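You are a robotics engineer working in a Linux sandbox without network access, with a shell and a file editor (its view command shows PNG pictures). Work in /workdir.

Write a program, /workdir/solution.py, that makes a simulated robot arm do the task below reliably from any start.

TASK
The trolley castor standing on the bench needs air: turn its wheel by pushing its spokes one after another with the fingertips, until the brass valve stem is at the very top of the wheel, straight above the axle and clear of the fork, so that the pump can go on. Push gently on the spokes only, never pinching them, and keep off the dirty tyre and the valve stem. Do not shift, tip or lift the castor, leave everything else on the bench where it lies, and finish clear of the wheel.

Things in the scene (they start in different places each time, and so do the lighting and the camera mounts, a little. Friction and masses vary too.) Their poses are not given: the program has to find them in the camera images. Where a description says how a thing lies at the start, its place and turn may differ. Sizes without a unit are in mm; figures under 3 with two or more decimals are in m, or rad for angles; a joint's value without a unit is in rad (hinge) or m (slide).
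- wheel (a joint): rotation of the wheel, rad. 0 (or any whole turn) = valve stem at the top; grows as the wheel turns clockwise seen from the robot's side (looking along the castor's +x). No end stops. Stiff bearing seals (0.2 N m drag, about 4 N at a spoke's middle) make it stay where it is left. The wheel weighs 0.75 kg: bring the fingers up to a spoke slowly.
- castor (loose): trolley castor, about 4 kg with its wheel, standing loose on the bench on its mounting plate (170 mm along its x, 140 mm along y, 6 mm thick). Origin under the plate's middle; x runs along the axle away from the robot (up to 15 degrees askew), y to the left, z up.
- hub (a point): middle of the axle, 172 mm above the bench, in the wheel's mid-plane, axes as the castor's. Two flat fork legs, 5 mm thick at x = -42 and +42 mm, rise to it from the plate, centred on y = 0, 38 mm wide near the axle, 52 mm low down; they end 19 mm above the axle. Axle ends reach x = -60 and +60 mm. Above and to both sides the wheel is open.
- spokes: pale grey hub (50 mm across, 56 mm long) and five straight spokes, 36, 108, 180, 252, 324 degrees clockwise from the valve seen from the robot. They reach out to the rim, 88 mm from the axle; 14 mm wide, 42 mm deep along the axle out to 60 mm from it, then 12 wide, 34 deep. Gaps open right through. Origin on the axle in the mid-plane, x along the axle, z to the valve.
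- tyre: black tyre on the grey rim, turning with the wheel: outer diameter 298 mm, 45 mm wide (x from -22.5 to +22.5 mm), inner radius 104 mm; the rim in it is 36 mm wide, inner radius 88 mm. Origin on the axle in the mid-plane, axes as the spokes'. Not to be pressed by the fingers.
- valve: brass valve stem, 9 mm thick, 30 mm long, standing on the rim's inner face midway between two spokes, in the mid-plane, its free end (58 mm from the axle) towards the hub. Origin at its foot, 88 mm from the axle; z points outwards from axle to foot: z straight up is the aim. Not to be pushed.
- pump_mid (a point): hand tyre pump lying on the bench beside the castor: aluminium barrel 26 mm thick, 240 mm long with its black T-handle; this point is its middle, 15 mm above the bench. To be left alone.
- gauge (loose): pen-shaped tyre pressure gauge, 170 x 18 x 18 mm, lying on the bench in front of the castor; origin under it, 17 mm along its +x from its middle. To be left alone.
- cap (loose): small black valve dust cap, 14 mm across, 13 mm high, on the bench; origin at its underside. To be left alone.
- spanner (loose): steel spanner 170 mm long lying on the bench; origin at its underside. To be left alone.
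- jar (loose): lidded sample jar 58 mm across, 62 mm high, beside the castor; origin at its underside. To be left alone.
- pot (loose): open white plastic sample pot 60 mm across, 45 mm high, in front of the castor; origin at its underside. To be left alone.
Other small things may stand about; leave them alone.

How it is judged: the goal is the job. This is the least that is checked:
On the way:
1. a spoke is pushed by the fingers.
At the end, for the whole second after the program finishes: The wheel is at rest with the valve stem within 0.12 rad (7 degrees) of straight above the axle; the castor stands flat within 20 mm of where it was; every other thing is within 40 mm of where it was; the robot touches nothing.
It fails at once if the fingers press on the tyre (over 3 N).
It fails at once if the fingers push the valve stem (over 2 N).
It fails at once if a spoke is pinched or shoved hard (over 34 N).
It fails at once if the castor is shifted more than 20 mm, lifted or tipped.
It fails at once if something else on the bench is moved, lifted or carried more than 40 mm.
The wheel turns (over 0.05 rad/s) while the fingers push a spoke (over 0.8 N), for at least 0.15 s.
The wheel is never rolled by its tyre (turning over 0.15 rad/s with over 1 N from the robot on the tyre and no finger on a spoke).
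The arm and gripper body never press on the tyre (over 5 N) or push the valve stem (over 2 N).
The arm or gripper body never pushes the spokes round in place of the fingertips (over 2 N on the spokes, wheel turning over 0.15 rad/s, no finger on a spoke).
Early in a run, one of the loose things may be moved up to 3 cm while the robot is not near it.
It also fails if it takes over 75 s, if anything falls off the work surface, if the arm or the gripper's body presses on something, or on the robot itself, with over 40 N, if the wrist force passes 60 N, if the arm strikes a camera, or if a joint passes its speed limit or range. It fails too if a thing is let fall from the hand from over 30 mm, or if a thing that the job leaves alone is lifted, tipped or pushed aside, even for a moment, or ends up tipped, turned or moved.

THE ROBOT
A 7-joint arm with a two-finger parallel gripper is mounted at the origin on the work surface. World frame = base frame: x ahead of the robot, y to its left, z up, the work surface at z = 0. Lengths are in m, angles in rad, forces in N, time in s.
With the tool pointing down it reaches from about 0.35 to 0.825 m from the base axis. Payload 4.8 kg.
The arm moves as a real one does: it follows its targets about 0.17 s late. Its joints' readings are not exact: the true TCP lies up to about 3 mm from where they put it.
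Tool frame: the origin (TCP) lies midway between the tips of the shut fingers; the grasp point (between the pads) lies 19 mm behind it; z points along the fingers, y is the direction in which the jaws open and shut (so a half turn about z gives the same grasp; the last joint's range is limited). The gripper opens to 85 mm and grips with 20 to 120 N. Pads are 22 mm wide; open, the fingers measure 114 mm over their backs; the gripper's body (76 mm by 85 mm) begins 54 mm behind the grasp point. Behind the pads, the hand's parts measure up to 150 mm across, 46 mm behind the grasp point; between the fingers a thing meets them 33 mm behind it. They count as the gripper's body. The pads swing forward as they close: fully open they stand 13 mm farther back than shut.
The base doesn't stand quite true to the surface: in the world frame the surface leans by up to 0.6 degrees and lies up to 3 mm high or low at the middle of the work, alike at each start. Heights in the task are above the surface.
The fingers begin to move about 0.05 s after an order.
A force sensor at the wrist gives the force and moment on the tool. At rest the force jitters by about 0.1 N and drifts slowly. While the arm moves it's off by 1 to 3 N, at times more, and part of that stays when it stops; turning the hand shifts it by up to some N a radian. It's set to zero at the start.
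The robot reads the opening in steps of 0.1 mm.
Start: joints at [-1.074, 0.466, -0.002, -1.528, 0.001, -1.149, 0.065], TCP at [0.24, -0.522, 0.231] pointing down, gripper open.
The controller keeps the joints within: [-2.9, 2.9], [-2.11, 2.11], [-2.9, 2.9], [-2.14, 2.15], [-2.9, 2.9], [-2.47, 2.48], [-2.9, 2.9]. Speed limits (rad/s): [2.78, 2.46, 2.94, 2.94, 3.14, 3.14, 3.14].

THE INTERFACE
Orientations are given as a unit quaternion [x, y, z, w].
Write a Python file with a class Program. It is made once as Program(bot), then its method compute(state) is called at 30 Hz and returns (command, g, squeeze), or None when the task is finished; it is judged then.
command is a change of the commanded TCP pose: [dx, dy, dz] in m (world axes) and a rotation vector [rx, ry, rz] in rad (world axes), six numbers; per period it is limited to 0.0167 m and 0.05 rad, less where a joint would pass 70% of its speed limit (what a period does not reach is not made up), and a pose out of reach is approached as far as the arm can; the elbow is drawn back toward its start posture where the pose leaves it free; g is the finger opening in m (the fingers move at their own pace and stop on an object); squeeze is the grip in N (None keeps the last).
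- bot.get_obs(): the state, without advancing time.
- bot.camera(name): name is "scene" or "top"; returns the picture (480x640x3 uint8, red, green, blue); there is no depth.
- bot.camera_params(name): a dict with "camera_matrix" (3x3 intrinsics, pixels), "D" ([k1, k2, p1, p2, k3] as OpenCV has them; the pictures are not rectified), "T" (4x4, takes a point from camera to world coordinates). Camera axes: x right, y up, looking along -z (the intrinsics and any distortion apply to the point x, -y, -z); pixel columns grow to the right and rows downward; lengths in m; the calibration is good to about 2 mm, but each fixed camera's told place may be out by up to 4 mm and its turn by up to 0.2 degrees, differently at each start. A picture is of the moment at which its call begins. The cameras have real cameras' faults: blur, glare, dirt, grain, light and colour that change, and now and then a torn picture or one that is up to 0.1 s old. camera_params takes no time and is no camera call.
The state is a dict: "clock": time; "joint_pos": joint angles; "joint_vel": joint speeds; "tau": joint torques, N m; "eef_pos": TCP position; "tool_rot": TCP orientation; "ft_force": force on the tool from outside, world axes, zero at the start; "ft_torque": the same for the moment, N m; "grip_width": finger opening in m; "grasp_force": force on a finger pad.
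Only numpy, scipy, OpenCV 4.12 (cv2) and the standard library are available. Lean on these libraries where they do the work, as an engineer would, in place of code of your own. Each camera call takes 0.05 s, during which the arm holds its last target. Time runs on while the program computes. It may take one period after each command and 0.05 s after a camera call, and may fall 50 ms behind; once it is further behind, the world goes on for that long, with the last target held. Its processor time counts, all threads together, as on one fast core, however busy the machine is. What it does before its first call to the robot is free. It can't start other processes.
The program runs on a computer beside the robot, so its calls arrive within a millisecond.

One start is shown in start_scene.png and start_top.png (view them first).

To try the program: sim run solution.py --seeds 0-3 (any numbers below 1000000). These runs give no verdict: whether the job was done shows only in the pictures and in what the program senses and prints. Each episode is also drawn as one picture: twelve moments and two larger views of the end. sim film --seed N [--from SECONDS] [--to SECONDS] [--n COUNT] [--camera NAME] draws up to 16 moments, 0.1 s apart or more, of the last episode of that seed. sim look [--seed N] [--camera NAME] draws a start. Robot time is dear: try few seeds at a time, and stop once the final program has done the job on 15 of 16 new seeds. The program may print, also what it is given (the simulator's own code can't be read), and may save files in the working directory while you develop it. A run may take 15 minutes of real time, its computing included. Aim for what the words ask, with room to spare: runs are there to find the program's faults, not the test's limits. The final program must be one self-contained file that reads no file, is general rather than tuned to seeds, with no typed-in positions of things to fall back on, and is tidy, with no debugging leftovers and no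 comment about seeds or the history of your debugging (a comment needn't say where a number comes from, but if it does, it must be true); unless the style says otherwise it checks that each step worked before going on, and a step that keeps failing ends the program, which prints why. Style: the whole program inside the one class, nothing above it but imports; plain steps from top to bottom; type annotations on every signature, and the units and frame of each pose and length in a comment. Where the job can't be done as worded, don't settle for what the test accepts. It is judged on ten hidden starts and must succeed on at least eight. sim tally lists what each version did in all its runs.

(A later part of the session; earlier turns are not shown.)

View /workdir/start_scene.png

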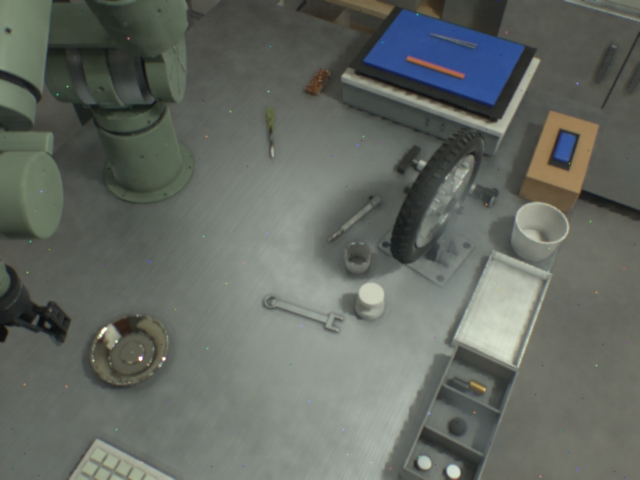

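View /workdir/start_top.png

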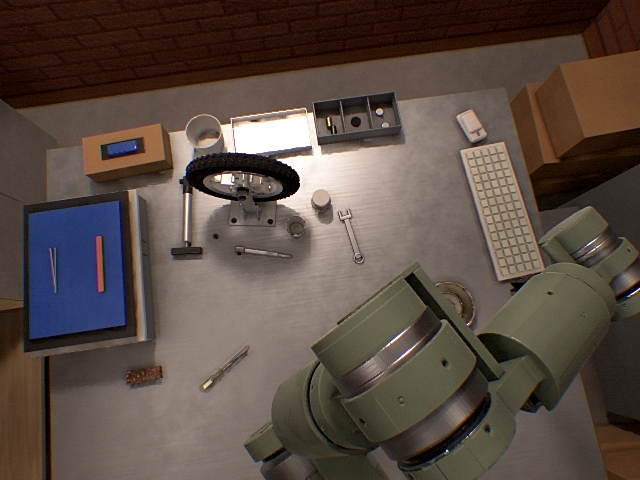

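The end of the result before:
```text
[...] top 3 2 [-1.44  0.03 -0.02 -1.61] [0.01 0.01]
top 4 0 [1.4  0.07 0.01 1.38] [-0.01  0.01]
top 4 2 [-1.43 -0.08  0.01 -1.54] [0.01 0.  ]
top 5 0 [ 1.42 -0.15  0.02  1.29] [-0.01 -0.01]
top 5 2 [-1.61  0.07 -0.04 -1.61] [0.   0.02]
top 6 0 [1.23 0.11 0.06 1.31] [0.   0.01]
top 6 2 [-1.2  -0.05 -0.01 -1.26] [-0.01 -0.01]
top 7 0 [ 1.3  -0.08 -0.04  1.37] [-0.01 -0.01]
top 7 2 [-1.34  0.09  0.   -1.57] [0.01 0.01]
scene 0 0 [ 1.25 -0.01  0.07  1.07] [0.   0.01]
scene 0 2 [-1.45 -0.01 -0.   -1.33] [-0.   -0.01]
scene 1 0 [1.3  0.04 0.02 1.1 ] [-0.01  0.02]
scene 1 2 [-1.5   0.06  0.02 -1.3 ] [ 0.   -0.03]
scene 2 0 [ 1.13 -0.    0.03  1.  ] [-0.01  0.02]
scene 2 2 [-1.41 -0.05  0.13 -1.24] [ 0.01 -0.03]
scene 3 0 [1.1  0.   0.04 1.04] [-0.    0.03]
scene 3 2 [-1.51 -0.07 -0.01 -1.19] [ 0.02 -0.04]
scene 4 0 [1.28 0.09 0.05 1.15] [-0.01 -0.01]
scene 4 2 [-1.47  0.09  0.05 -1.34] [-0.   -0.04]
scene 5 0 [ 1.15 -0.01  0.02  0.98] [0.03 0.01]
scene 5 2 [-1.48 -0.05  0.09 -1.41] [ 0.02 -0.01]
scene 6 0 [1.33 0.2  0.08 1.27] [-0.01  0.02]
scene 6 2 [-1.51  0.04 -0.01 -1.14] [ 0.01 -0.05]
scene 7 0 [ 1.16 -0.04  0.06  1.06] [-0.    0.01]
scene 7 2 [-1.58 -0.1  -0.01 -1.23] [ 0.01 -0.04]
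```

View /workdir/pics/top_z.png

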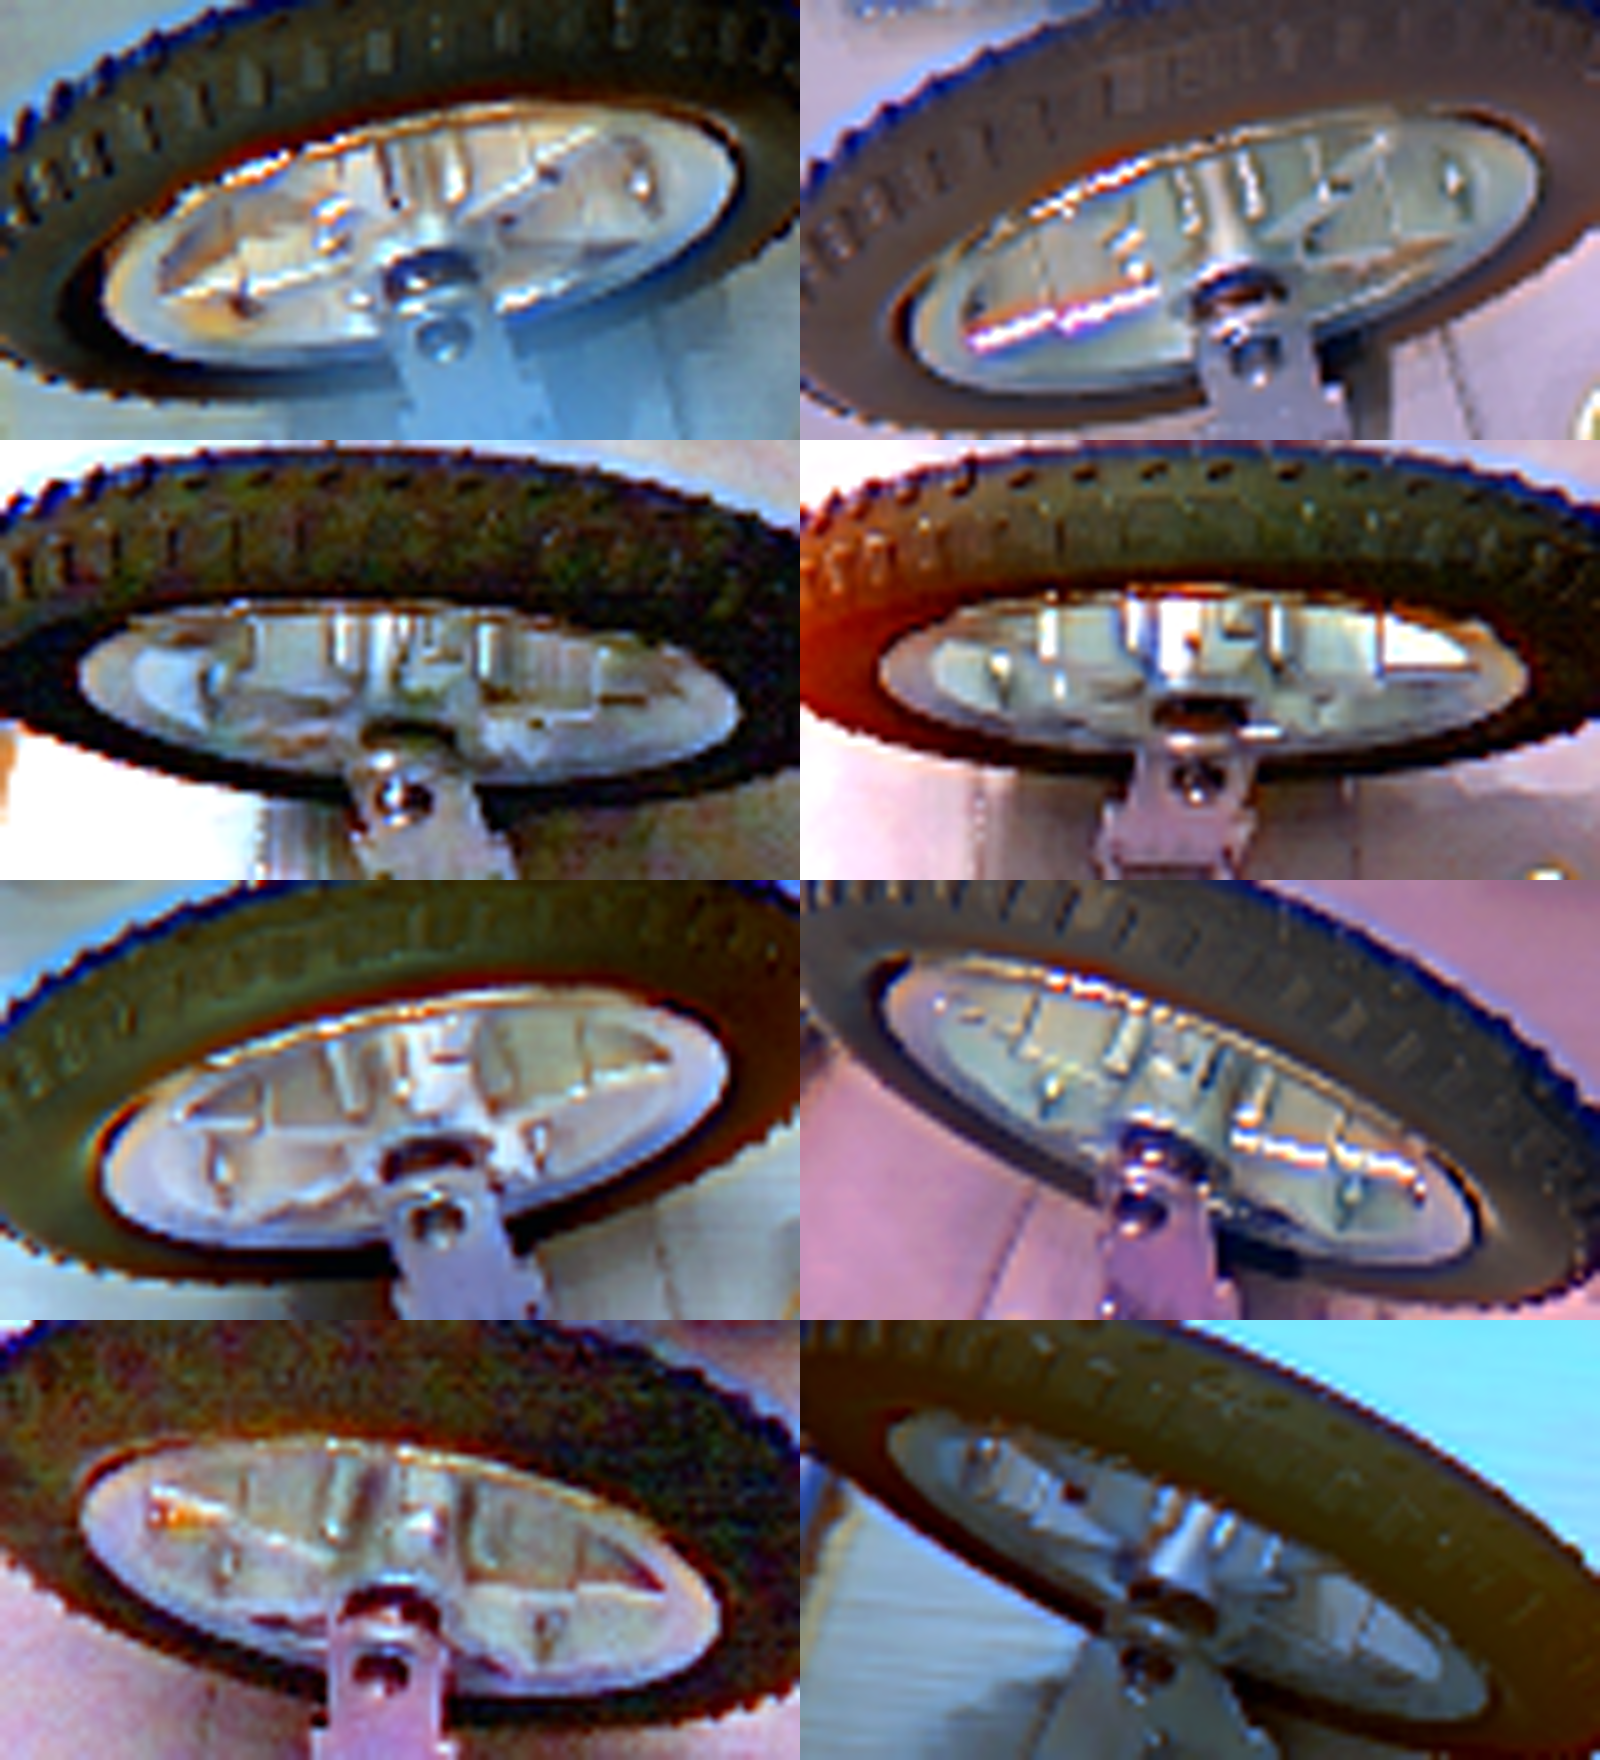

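```bash
cd /workdir; cat > vis.py <<'E'
import pickle,cv2,numpy as np,time
from scipy.optimize import least_squares
from scipy.ndimage import map_coordinates
def proj(p,P):
    T=p['T']; c=(P-T[:3,3])@T[:3,:3]*[1,-1,-1]
    x,y=c[...,0]/c[...,2],c[...,1]/c[...,2]; k1,k2,p1,p2,k3=p['D']; r=x*x+y*y
    f=1+r*(k1+r*(k2+r*k3)); K=p['camera_matrix']
    return np.stack([K[0,0]*(x*f+2*p1*x*y+p2*(r+2*x*x))+K[0,2],K[1,1]*(y*f+p1*(r+2*y*y)+2*p2*x*y)+K[1,2]],-1)
def Rz(a): return np.array([[np.cos(a),-np.sin(a),0],[np.sin(a),np.cos(a),0],[0,0,1]])
def samp(im,uv): return map_coordinates(im,[uv[...,1],uv[...,0]],order=1,mode='nearest')
def outline(p,pose,n=72,R=.1265,rho=.0215,rr=.104,rx=.018):
    """edge points, and bright-side directions, castor frame"""
    eye=(p['T'][:3,3]-pose[:3])@Rz(pose[3])
    a=np.arange(n)*2*np.pi/n
    u=np.c_[0*a,-np.sin(a),np.cos(a)]; t=np.c_[0*a,-np.cos(a),-np.sin(a)]
    v=eye-R*u; N=np.cross(t,v); N/=np.linalg.norm(N,axis=1)[:,None]
    N*=np.sign((N*u).sum(1))[:,None]
    P=R*u+rho*N
    rim=rr*u+[np.sign(eye[0])*rx,0,0]
    return P,N,rim,-u,abs(eye[0])/np.linalg.norm(eye)
def coarse(cams,L):
    xs,ys=np.meshgrid(np.arange(.4,.9,.008),np.arange(-.35,.35,.008)); G=np.c_[xs.ravel(),ys.ravel(),np.full(xs.size,.172)]
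    best=[]
    for yaw in np.radians(np.arange(-18,19,4.5)):
        s=0
        for n in cams:
            P,N,*_=outline(cams[n],np.array([.65,0,.172,yaw]),24)
            B=cv2.GaussianBlur(L[n],(0,0),1.5)
            W=lambda Q:proj(cams[n],G[:,None]+Q@Rz(yaw).T)
            s=s+np.clip(samp(B,W(P+.011*N))-samp(B,W(P-.011*N)),-.6,.6).mean(1)
        best.append((s.max(),*G[s.argmax()],yaw))
    b=max(best); return np.array(b[1:]),b[0]
def fine(cams,L,pose,free=False):
    names=list(cams); z=np.r_[pose,np.zeros(4),.1265,.0215,.104,.018]; z0=z.copy()
    def model(z,i):
        p=cams[names[i]]; P,N,rim,M,o=outline(p,z[:4],72,*z[8:])
        if names[i]=='top' or abs((p['T'][:3,3]-pose[:3])@Rz(pose[3])[:,0])>.2: P=np.r_[P,rim];N=np.r_[N,M]
        f=lambda Q:proj(p,z[:3]+Q@Rz(z[3]).T)+z[4+2*i:6+2*i]
        uv=f(P); d=np.zeros_like(uv)
        for k in range(0,len(P),72):
            t=np.roll(uv[k:k+72],-1,0)-np.roll(uv[k:k+72],1,0); d[k:k+72]=t[:,::-1]*[1,-1]
        d*=np.sign(((f(P+.001*N)-uv)*d).sum(1))[:,None]; d/=np.linalg.norm(d,axis=1)[:,None]+1e-9
        return uv,d
    for w in (6,4,3,2,2):
        E=[]
        for i,n in enumerate(names):
            uv,d=model(z,i); s=np.arange(-w,w+.01,.125)
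            Q=uv[:,None]+s[None,:,None]*d[:,None]; B=cv2.GaussianBlur(np.exp(L[n]/2),(0,0),.7)
            g=samp(B,Q+.5*d[:,None])-samp(B,Q-.5*d[:,None]); k=g.argmax(1)
            ok=(g.max(1)>.15)&(k>0)&(k<len(s)-1)
            E.append((Q[np.arange(len(k)),k],d,ok))
        def res(z):
            r=[((model(z,i)[0]-e)*d).sum(1)[ok] for i,(e,d,ok) in enumerate(E)]
            return np.r_[np.concatenate(r),(z[2]-.172)/.004*.5,z[4:8]/1.5*.5,(z[8:]-z0[8:])*(10 if free else 1e5)]
        o=least_squares(res,z,loss='cauchy',f_scale=.6,x_scale=[.002]*3+[.01]+[1]*4+[.002]*4); z=o.x
    return z,E,np.mean(abs(o.fun)<.8),[model(z,i)[0] for i in range(2)]
def load(f):
    d=pickle.load(open(f,'rb')); cams={n:d[n]['p'] for n in('top','scene')}
    I={n:np.median(np.array(d[n]['im']),0).astype('float32') for n in cams}
    return cams,I
if __name__=='__main__':
    np.set_printoptions(precision=4,suppress=True,linewidth=150); T=[];S=[];Z=[]
    for i in range(8):
        cams,I=load(f'data/s{i}.pkl'); L={n:np.log(I[n].mean(2)+8) for n in I}
        t=time.time(); p,s=coarse(cams,L); t1=time.time(); z,E,q,M=fine(cams,L,p,True); print(i,p,round(s,2),z,round(q,2),round(t1-t,2),round(time.time()-t1,2)); Z.append(z)
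        for j,n in enumerate(cams):
            c=M[j].mean(0).astype(int); w,h,k=(70,45,6) if j==0 else (70,90,3)
            im=cv2.resize((255*(I[n][c[1]-h:c[1]+h,c[0]-w:c[0]+w,::-1]/255)**.7).astype('uint8'),None,fx=k,fy=k,interpolation=cv2.INTER_CUBIC)
            for u in M[j]: cv2.circle(im,tuple(((u-c+[w+.5,h+.5])*k).astype(int)),1,(0,255,0),-1)
            for u in E[j][0][E[j][2]]: cv2.circle(im,tuple(((u-c+[w+.5,h+.5])*k).astype(int)),1,(0,0,255),-1)
            (S if j else T).append(im)
    pickle.dump(Z,open('data/Z.pkl','wb'))
    cv2.imwrite('pics/a.png',np.vstack([np.hstack(T[:2]),np.hstack(T[2:4]),np.hstack(S[:4]),np.hstack(S[4:])]))
E
python3 vis.py
cat > kin.py <<'E'
import numpy as np, pickle
from scipy.spatial.transform import Rotation as R
def tool(pitch,yaw=0,roll=0):
    return R.from_euler('ZYZ',[yaw,np.pi/2+np.radians(pitch),roll+np.pi])
class Program:
    def __init__(s,bot):
        s.bot=bot; s.log=[]; s.g=s.run(); st=bot.get_obs(); s.p=np.array(st['eef_pos']); s.r=R.from_quat(st['tool_rot'])
    def go(s,p,r,T):
        p0,r0=s.p.copy(),s.r; w=(r*r0.inv()).as_rotvec(); n=int(T*30)
        for k in range(1,n+15):
            u=min(k/n,1); u=u*u*(3-2*u); pn=p0+u*(p-p0); rn=R.from_rotvec(w*u)*r0
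            c=np.r_[pn-s.p,(rn*s.r.inv()).as_rotvec()]; s.p,s.r=pn,rn
            yield c
        print(s.st['joint_pos'].round(2),(s.st['eef_pos']-p).round(4),s.st['ft_force'].round(1))
    def run(s):
        print(s.r.as_matrix().round(2))
        yield from s.go(np.array([.45,-.35,.38]),tool(75,-.6),2)
        yield from s.go(np.array([.55,-.1,.42]),tool(45,0),2.5)
        yield from s.go(np.array([.55,-.1,.42]),tool(45,.4,.5),1.5)
        yield from s.go(np.array([.55,-.1,.42]),tool(45,-.4,-.5),2)
        yield from s.go(np.array([.55,0,.42]),tool(35,0),1.5)
        pickle.dump(s.log,open('data/kin.pkl','wb'))
    def compute(s,st):
        s.st=st; c=next(s.g,None); s.log.append((st,s.p.copy()))
        return None if c is None else (c,0.,20)
E
sim run kin.py --seeds 0 --film; ls pics
```

View /workdir/pics/a.png

```text
0 [0.648  0.074  0.172  0.3142] 1.01 [ 0.6458  0.0861  0.1732  0.2648  0.1124  0.8533 -0.4602 -0.2692  0.1284  0.0219  0.1058  0.0169] 0.93 0.48 0.43
1 [0.656  0.01   0.172  0.1571] 1.14 [ 0.6621  0.0134  0.1705  0.1633 -0.4771  1.7813 -0.0163  1.2478  0.1297  0.0209  0.1048  0.0172] 0.86 0.33 0.29
2 [0.552  0.058  0.172  0.0785] 1.06 [  0.566    0.0783   0.1408   0.1177   0.2741   1.5395  -7.4515 -12.526    0.1326   0.0225   0.1082   0.0177] 0.85 0.34 0.41
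3 [ 0.584  -0.166   0.172  -0.0785] 1.0 [ 0.5968 -0.162   0.1716 -0.0128  2.2768  2.4922 -4.8188  0.1769  0.1311  0.0203  0.1052  0.0178] 0.84 0.33 0.26
4 [0.68   0.074  0.172  0.1571] 1.14 [ 0.6782  0.0615  0.2069  0.1885 -0.909   3.2273  0.9209 10.1811  0.1253  0.0199  0.1023  0.0157] 0.87 0.31 0.53
5 [ 0.656  -0.022   0.172  -0.3142] 1.06 [ 0.6638 -0.0235  0.2185 -0.3702 -1.0969  7.5015 -3.4013 12.6782  0.1272  0.0169  0.1012  0.0162] 0.85 0.32 0.28
6 [ 0.68   -0.086   0.172  -0.2356] 1.13 [ 0.6812 -0.093   0.1739 -0.1909 -1.211   1.0372 -1.2328 -1.4092  0.1309  0.0199  0.1051  0.0175] 0.9 0.34 0.23
7 [ 0.584   0.122   0.172  -0.3142] 0.93 [ 0.5903  0.1304  0.1712 -0.2677  0.7066  1.0964 -0.6394 -0.4125  0.1311  0.02    0.105   0.0178] 0.84 0.34 0.24
seed 0: ran (13.13 s)
  peaks (forces smoothed over 0.04 s; joint_speed as a share of its limit): {'wrist_N': 0.7, 'joint_speed': 0.7}
  printed:
    [[ 0.42 -0.91 -0.  ]
     [-0.91 -0.42  0.  ]
     [-0.   -0.   -1.  ]]
    [-0.66  0.15  0.07 -1.6  -0.02 -1.13  0.02] [-0.0005 -0.0013  0.0028] [-2.7 -0.2 -1.4]
    [-0.15 -0.15 -0.06 -2.    0.28 -0.54 -0.39] [-0.0009  0.0008  0.0012] [-3.9 -2.  -3.3]
    [-0.29  0.03 -0.23 -1.76  0.77 -0.96 -0.75] [ 0.0012 -0.0009 -0.0001] [-4.2 -1.3 -1.5]
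    [ 0.11 -0.15 -0.03 -2.14 -0.7  -0.53  0.48] [ 0.0002 -0.001   0.0027] [-4.1 -3.6 -3.9]
    [ 1.52 -0.19 -1.12 -2.14 -1.27 -0.49  1.32] [ 0.0085 -0.0139  0.01  ] [-3.5 -2.4 -3.7]
seed 0 drawn, picture: /workdir/pics/film_9_0.png
1 run
a.png
film_9_0.png
look_2.png
scene_full.png
scene_z.png
top_full.png
top_z.png
```

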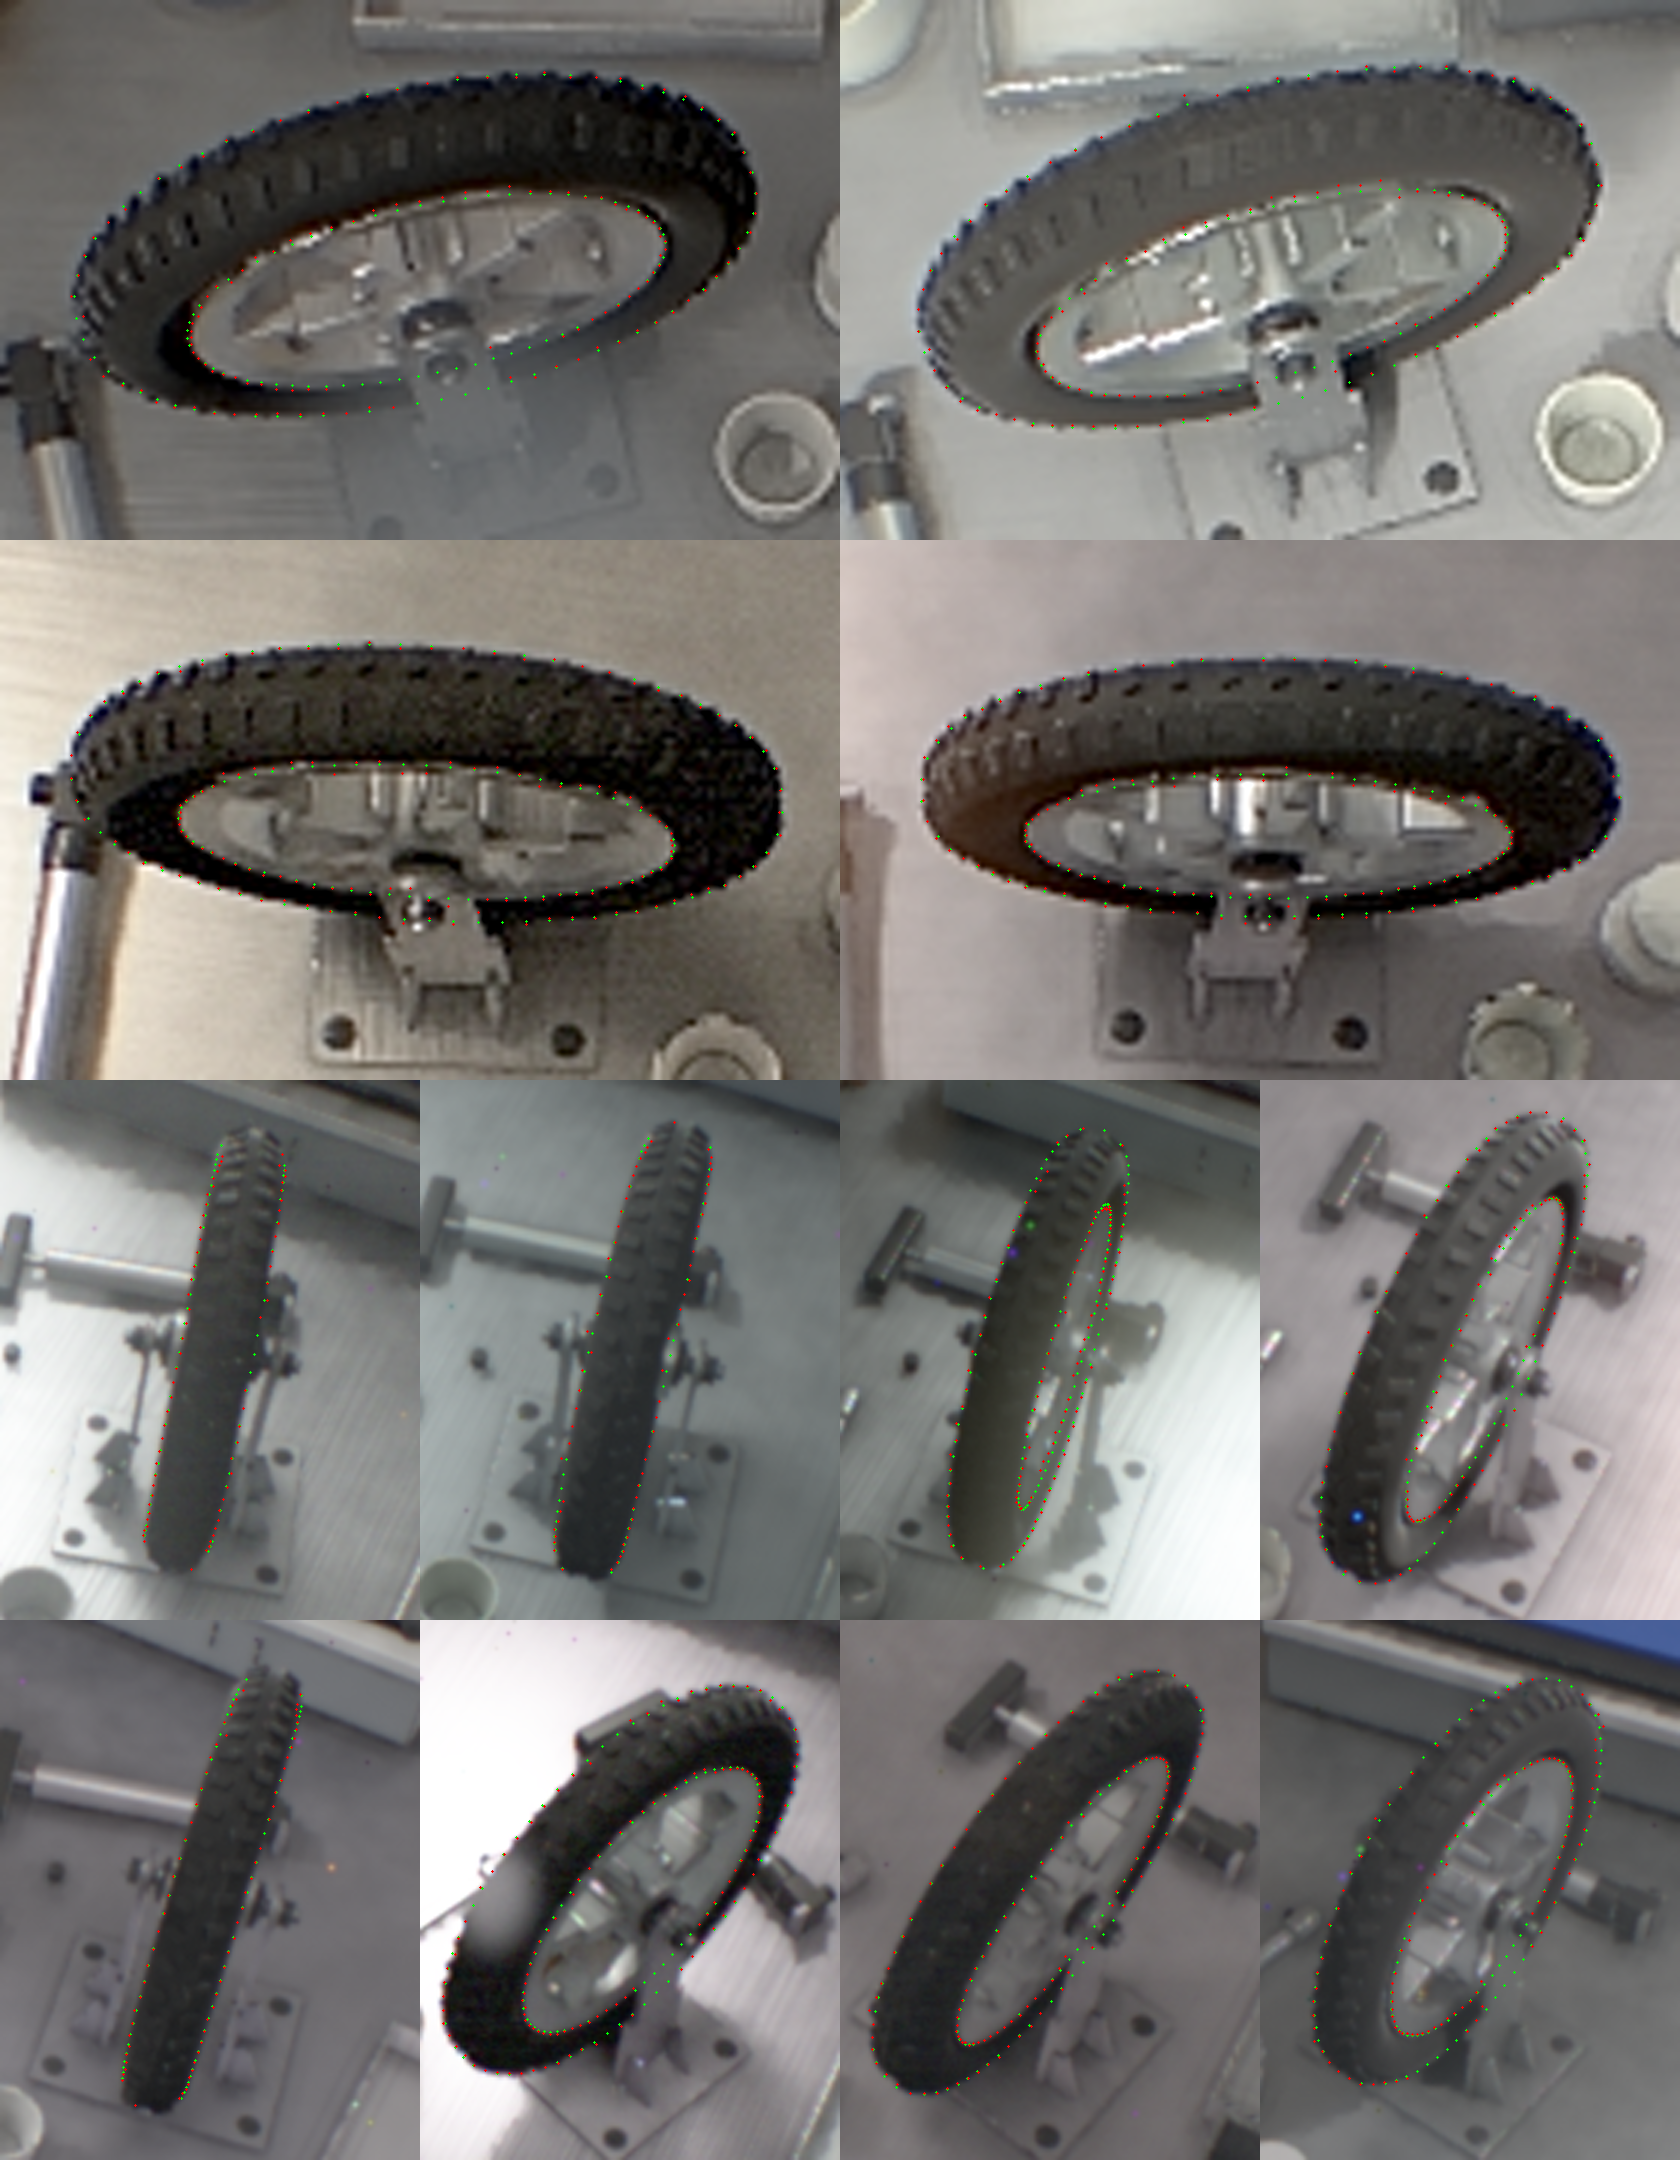

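```bash
cd /workdir; cat > kfit.py <<'E'
import pickle,numpy as np
from scipy.spatial.transform import Rotation as R
from scipy.optimize import least_squares
np.set_printoptions(precision=4,suppress=True,linewidth=150)
log=pickle.load(open('data/kin.pkl','rb'))
Q=np.array([s['joint_pos'] for s,_ in log]);P=np.array([s['eef_pos'] for s,_ in log]);O=R.from_quat([s['tool_rot'] for s,_ in log])
import itertools
def rots(Q,sg):
    r=R.identity(len(Q));o=[r]
    for j in range(7):
        r=r*R.from_rotvec(np.outer(Q[:,j]*sg[j],[0,0,1] if j%2==0 else [0,1,0]));o.append(r)
    return o
b=min((( (d:=rots(Q,sg)[-1].inv()*O)*d[0].inv()).magnitude().mean(),sg,d[0].as_rotvec().tolist()) for sg in itertools.product([1,-1],repeat=7));print(b)
o=rots(Q,b[1]);A=np.concatenate([r.as_matrix() for r in o],2).reshape(-1,24)
cols=[2,3,4,6,8,9,10,12,14,15,16,18,21,22,23]
x=np.linalg.lstsq(A[:,cols],P.ravel(),rcond=None)[0];X=np.zeros(24);X[cols]=x;print(X.reshape(8,3),abs(A@X-P.ravel()).max())
pickle.dump((b,X),open('data/km.pkl','wb'))
C=np.array([c for _,c in log])
for k in range(0,90,4):print(k,round(log[k][0]['clock'],3),C[k],P[k],log[k][0]['ft_force'])
E
python3 kfit.py
```

View /workdir/pics/film_9_0.png

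```text
(np.float64(4.591462427055465e-16), (1, 1, 1, -1, 1, -1, 1), [-1.926138448573061e-16, 3.215339868175012e-16, 3.141554642346781])
[[ 0.      0.      0.3471]
 [ 0.      0.1096  0.    ]
 [-0.      0.      0.4634]
 [-0.     -0.0833  0.    ]
 [ 0.      0.      0.4012]
 [ 0.     -0.0638  0.    ]
 [-0.      0.      0.    ]
 [-0.     -0.      0.3656]] 1.6653345369377348e-15
0 0.0 [ 0.2401 -0.5218  0.2307] [ 0.24   -0.522   0.2306] [0. 0. 0.]
4 0.133 [ 0.2441 -0.5186  0.2335] [ 0.24   -0.522   0.2306] [-0.1436 -0.1469  0.11  ]
8 0.267 [ 0.2527 -0.5115  0.2397] [ 0.2407 -0.5218  0.2313] [-0.4062 -0.4086 -0.6836]
12 0.4 [ 0.2653 -0.5013  0.2486] [ 0.2468 -0.5183  0.2367] [-1.1763 -0.4268  0.3071]
16 0.533 [ 0.281  -0.4884  0.2598] [ 0.2585 -0.5079  0.245 ] [-0.7939  0.55   -1.8671]
20 0.667 [ 0.2991 -0.4735  0.2727] [ 0.2735 -0.4955  0.2569] [-0.8709  0.4914  0.2373]
24 0.8 [ 0.319  -0.4573  0.2868] [ 0.2909 -0.4815  0.2696] [-1.5468  0.1861 -0.8753]
28 0.933 [ 0.3397 -0.4403  0.3016] [ 0.3103 -0.4654  0.2821] [-1.3198 -0.3759 -1.75  ]
32 1.067 [ 0.3607 -0.4231  0.3165] [ 0.3308 -0.4485  0.2959] [-1.6102  1.3866 -0.5724]
36 1.2 [ 0.3811 -0.4064  0.331 ] [ 0.3521 -0.431   0.3106] [-0.6823  0.9704 -1.1295]
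40 1.333 [ 0.4002 -0.3908  0.3445] [ 0.3732 -0.4134  0.3252] [-3.0437  0.271  -1.0508]
44 1.467 [ 0.4172 -0.3769  0.3567] [ 0.3924 -0.3976  0.3389] [-1.8474 -0.1951 -0.9987]
48 1.6 [ 0.4314 -0.3652  0.3668] [ 0.4089 -0.3826  0.3498] [-2.1596  0.8034 -0.6316]
52 1.733 [ 0.4421 -0.3565  0.3744] [ 0.423  -0.3693  0.3586] [-1.9376  0.6424 -1.4069]
56 1.867 [ 0.4485 -0.3512  0.3789] [ 0.437  -0.3608  0.3693] [-1.9782 -0.3498 -0.9356]
60 2.0 [ 0.45 -0.35  0.38] [ 0.4459 -0.3544  0.3768] [-2.5165 -0.4126 -0.8355]
64 2.133 [ 0.45 -0.35  0.38] [ 0.4511 -0.3497  0.3796] [-2.6709  0.0125 -1.2378]
68 2.267 [ 0.45 -0.35  0.38] [ 0.451  -0.3497  0.3809] [-2.9215 -0.2015 -1.0646]
72 2.4 [ 0.45 -0.35  0.38] [ 0.4497 -0.3511  0.3822] [-2.8774 -0.2696 -1.5928]
76 2.533 [ 0.4505 -0.3488  0.3802] [ 0.4495 -0.3514  0.3832] [-3.2069 -0.3624 -1.1616]
80 2.667 [ 0.4525 -0.3439  0.381 ] [ 0.4493 -0.3512  0.3825] [-2.8764 -0.7258 -1.4747]
84 2.8 [ 0.4558 -0.3354  0.3823] [ 0.4519 -0.3478  0.3822] [-2.627  -0.3976 -1.9849]
88 2.933 [ 0.4604 -0.324   0.3842] [ 0.457  -0.3419  0.3816] [-2.4688 -0.5138 -1.2912]
```

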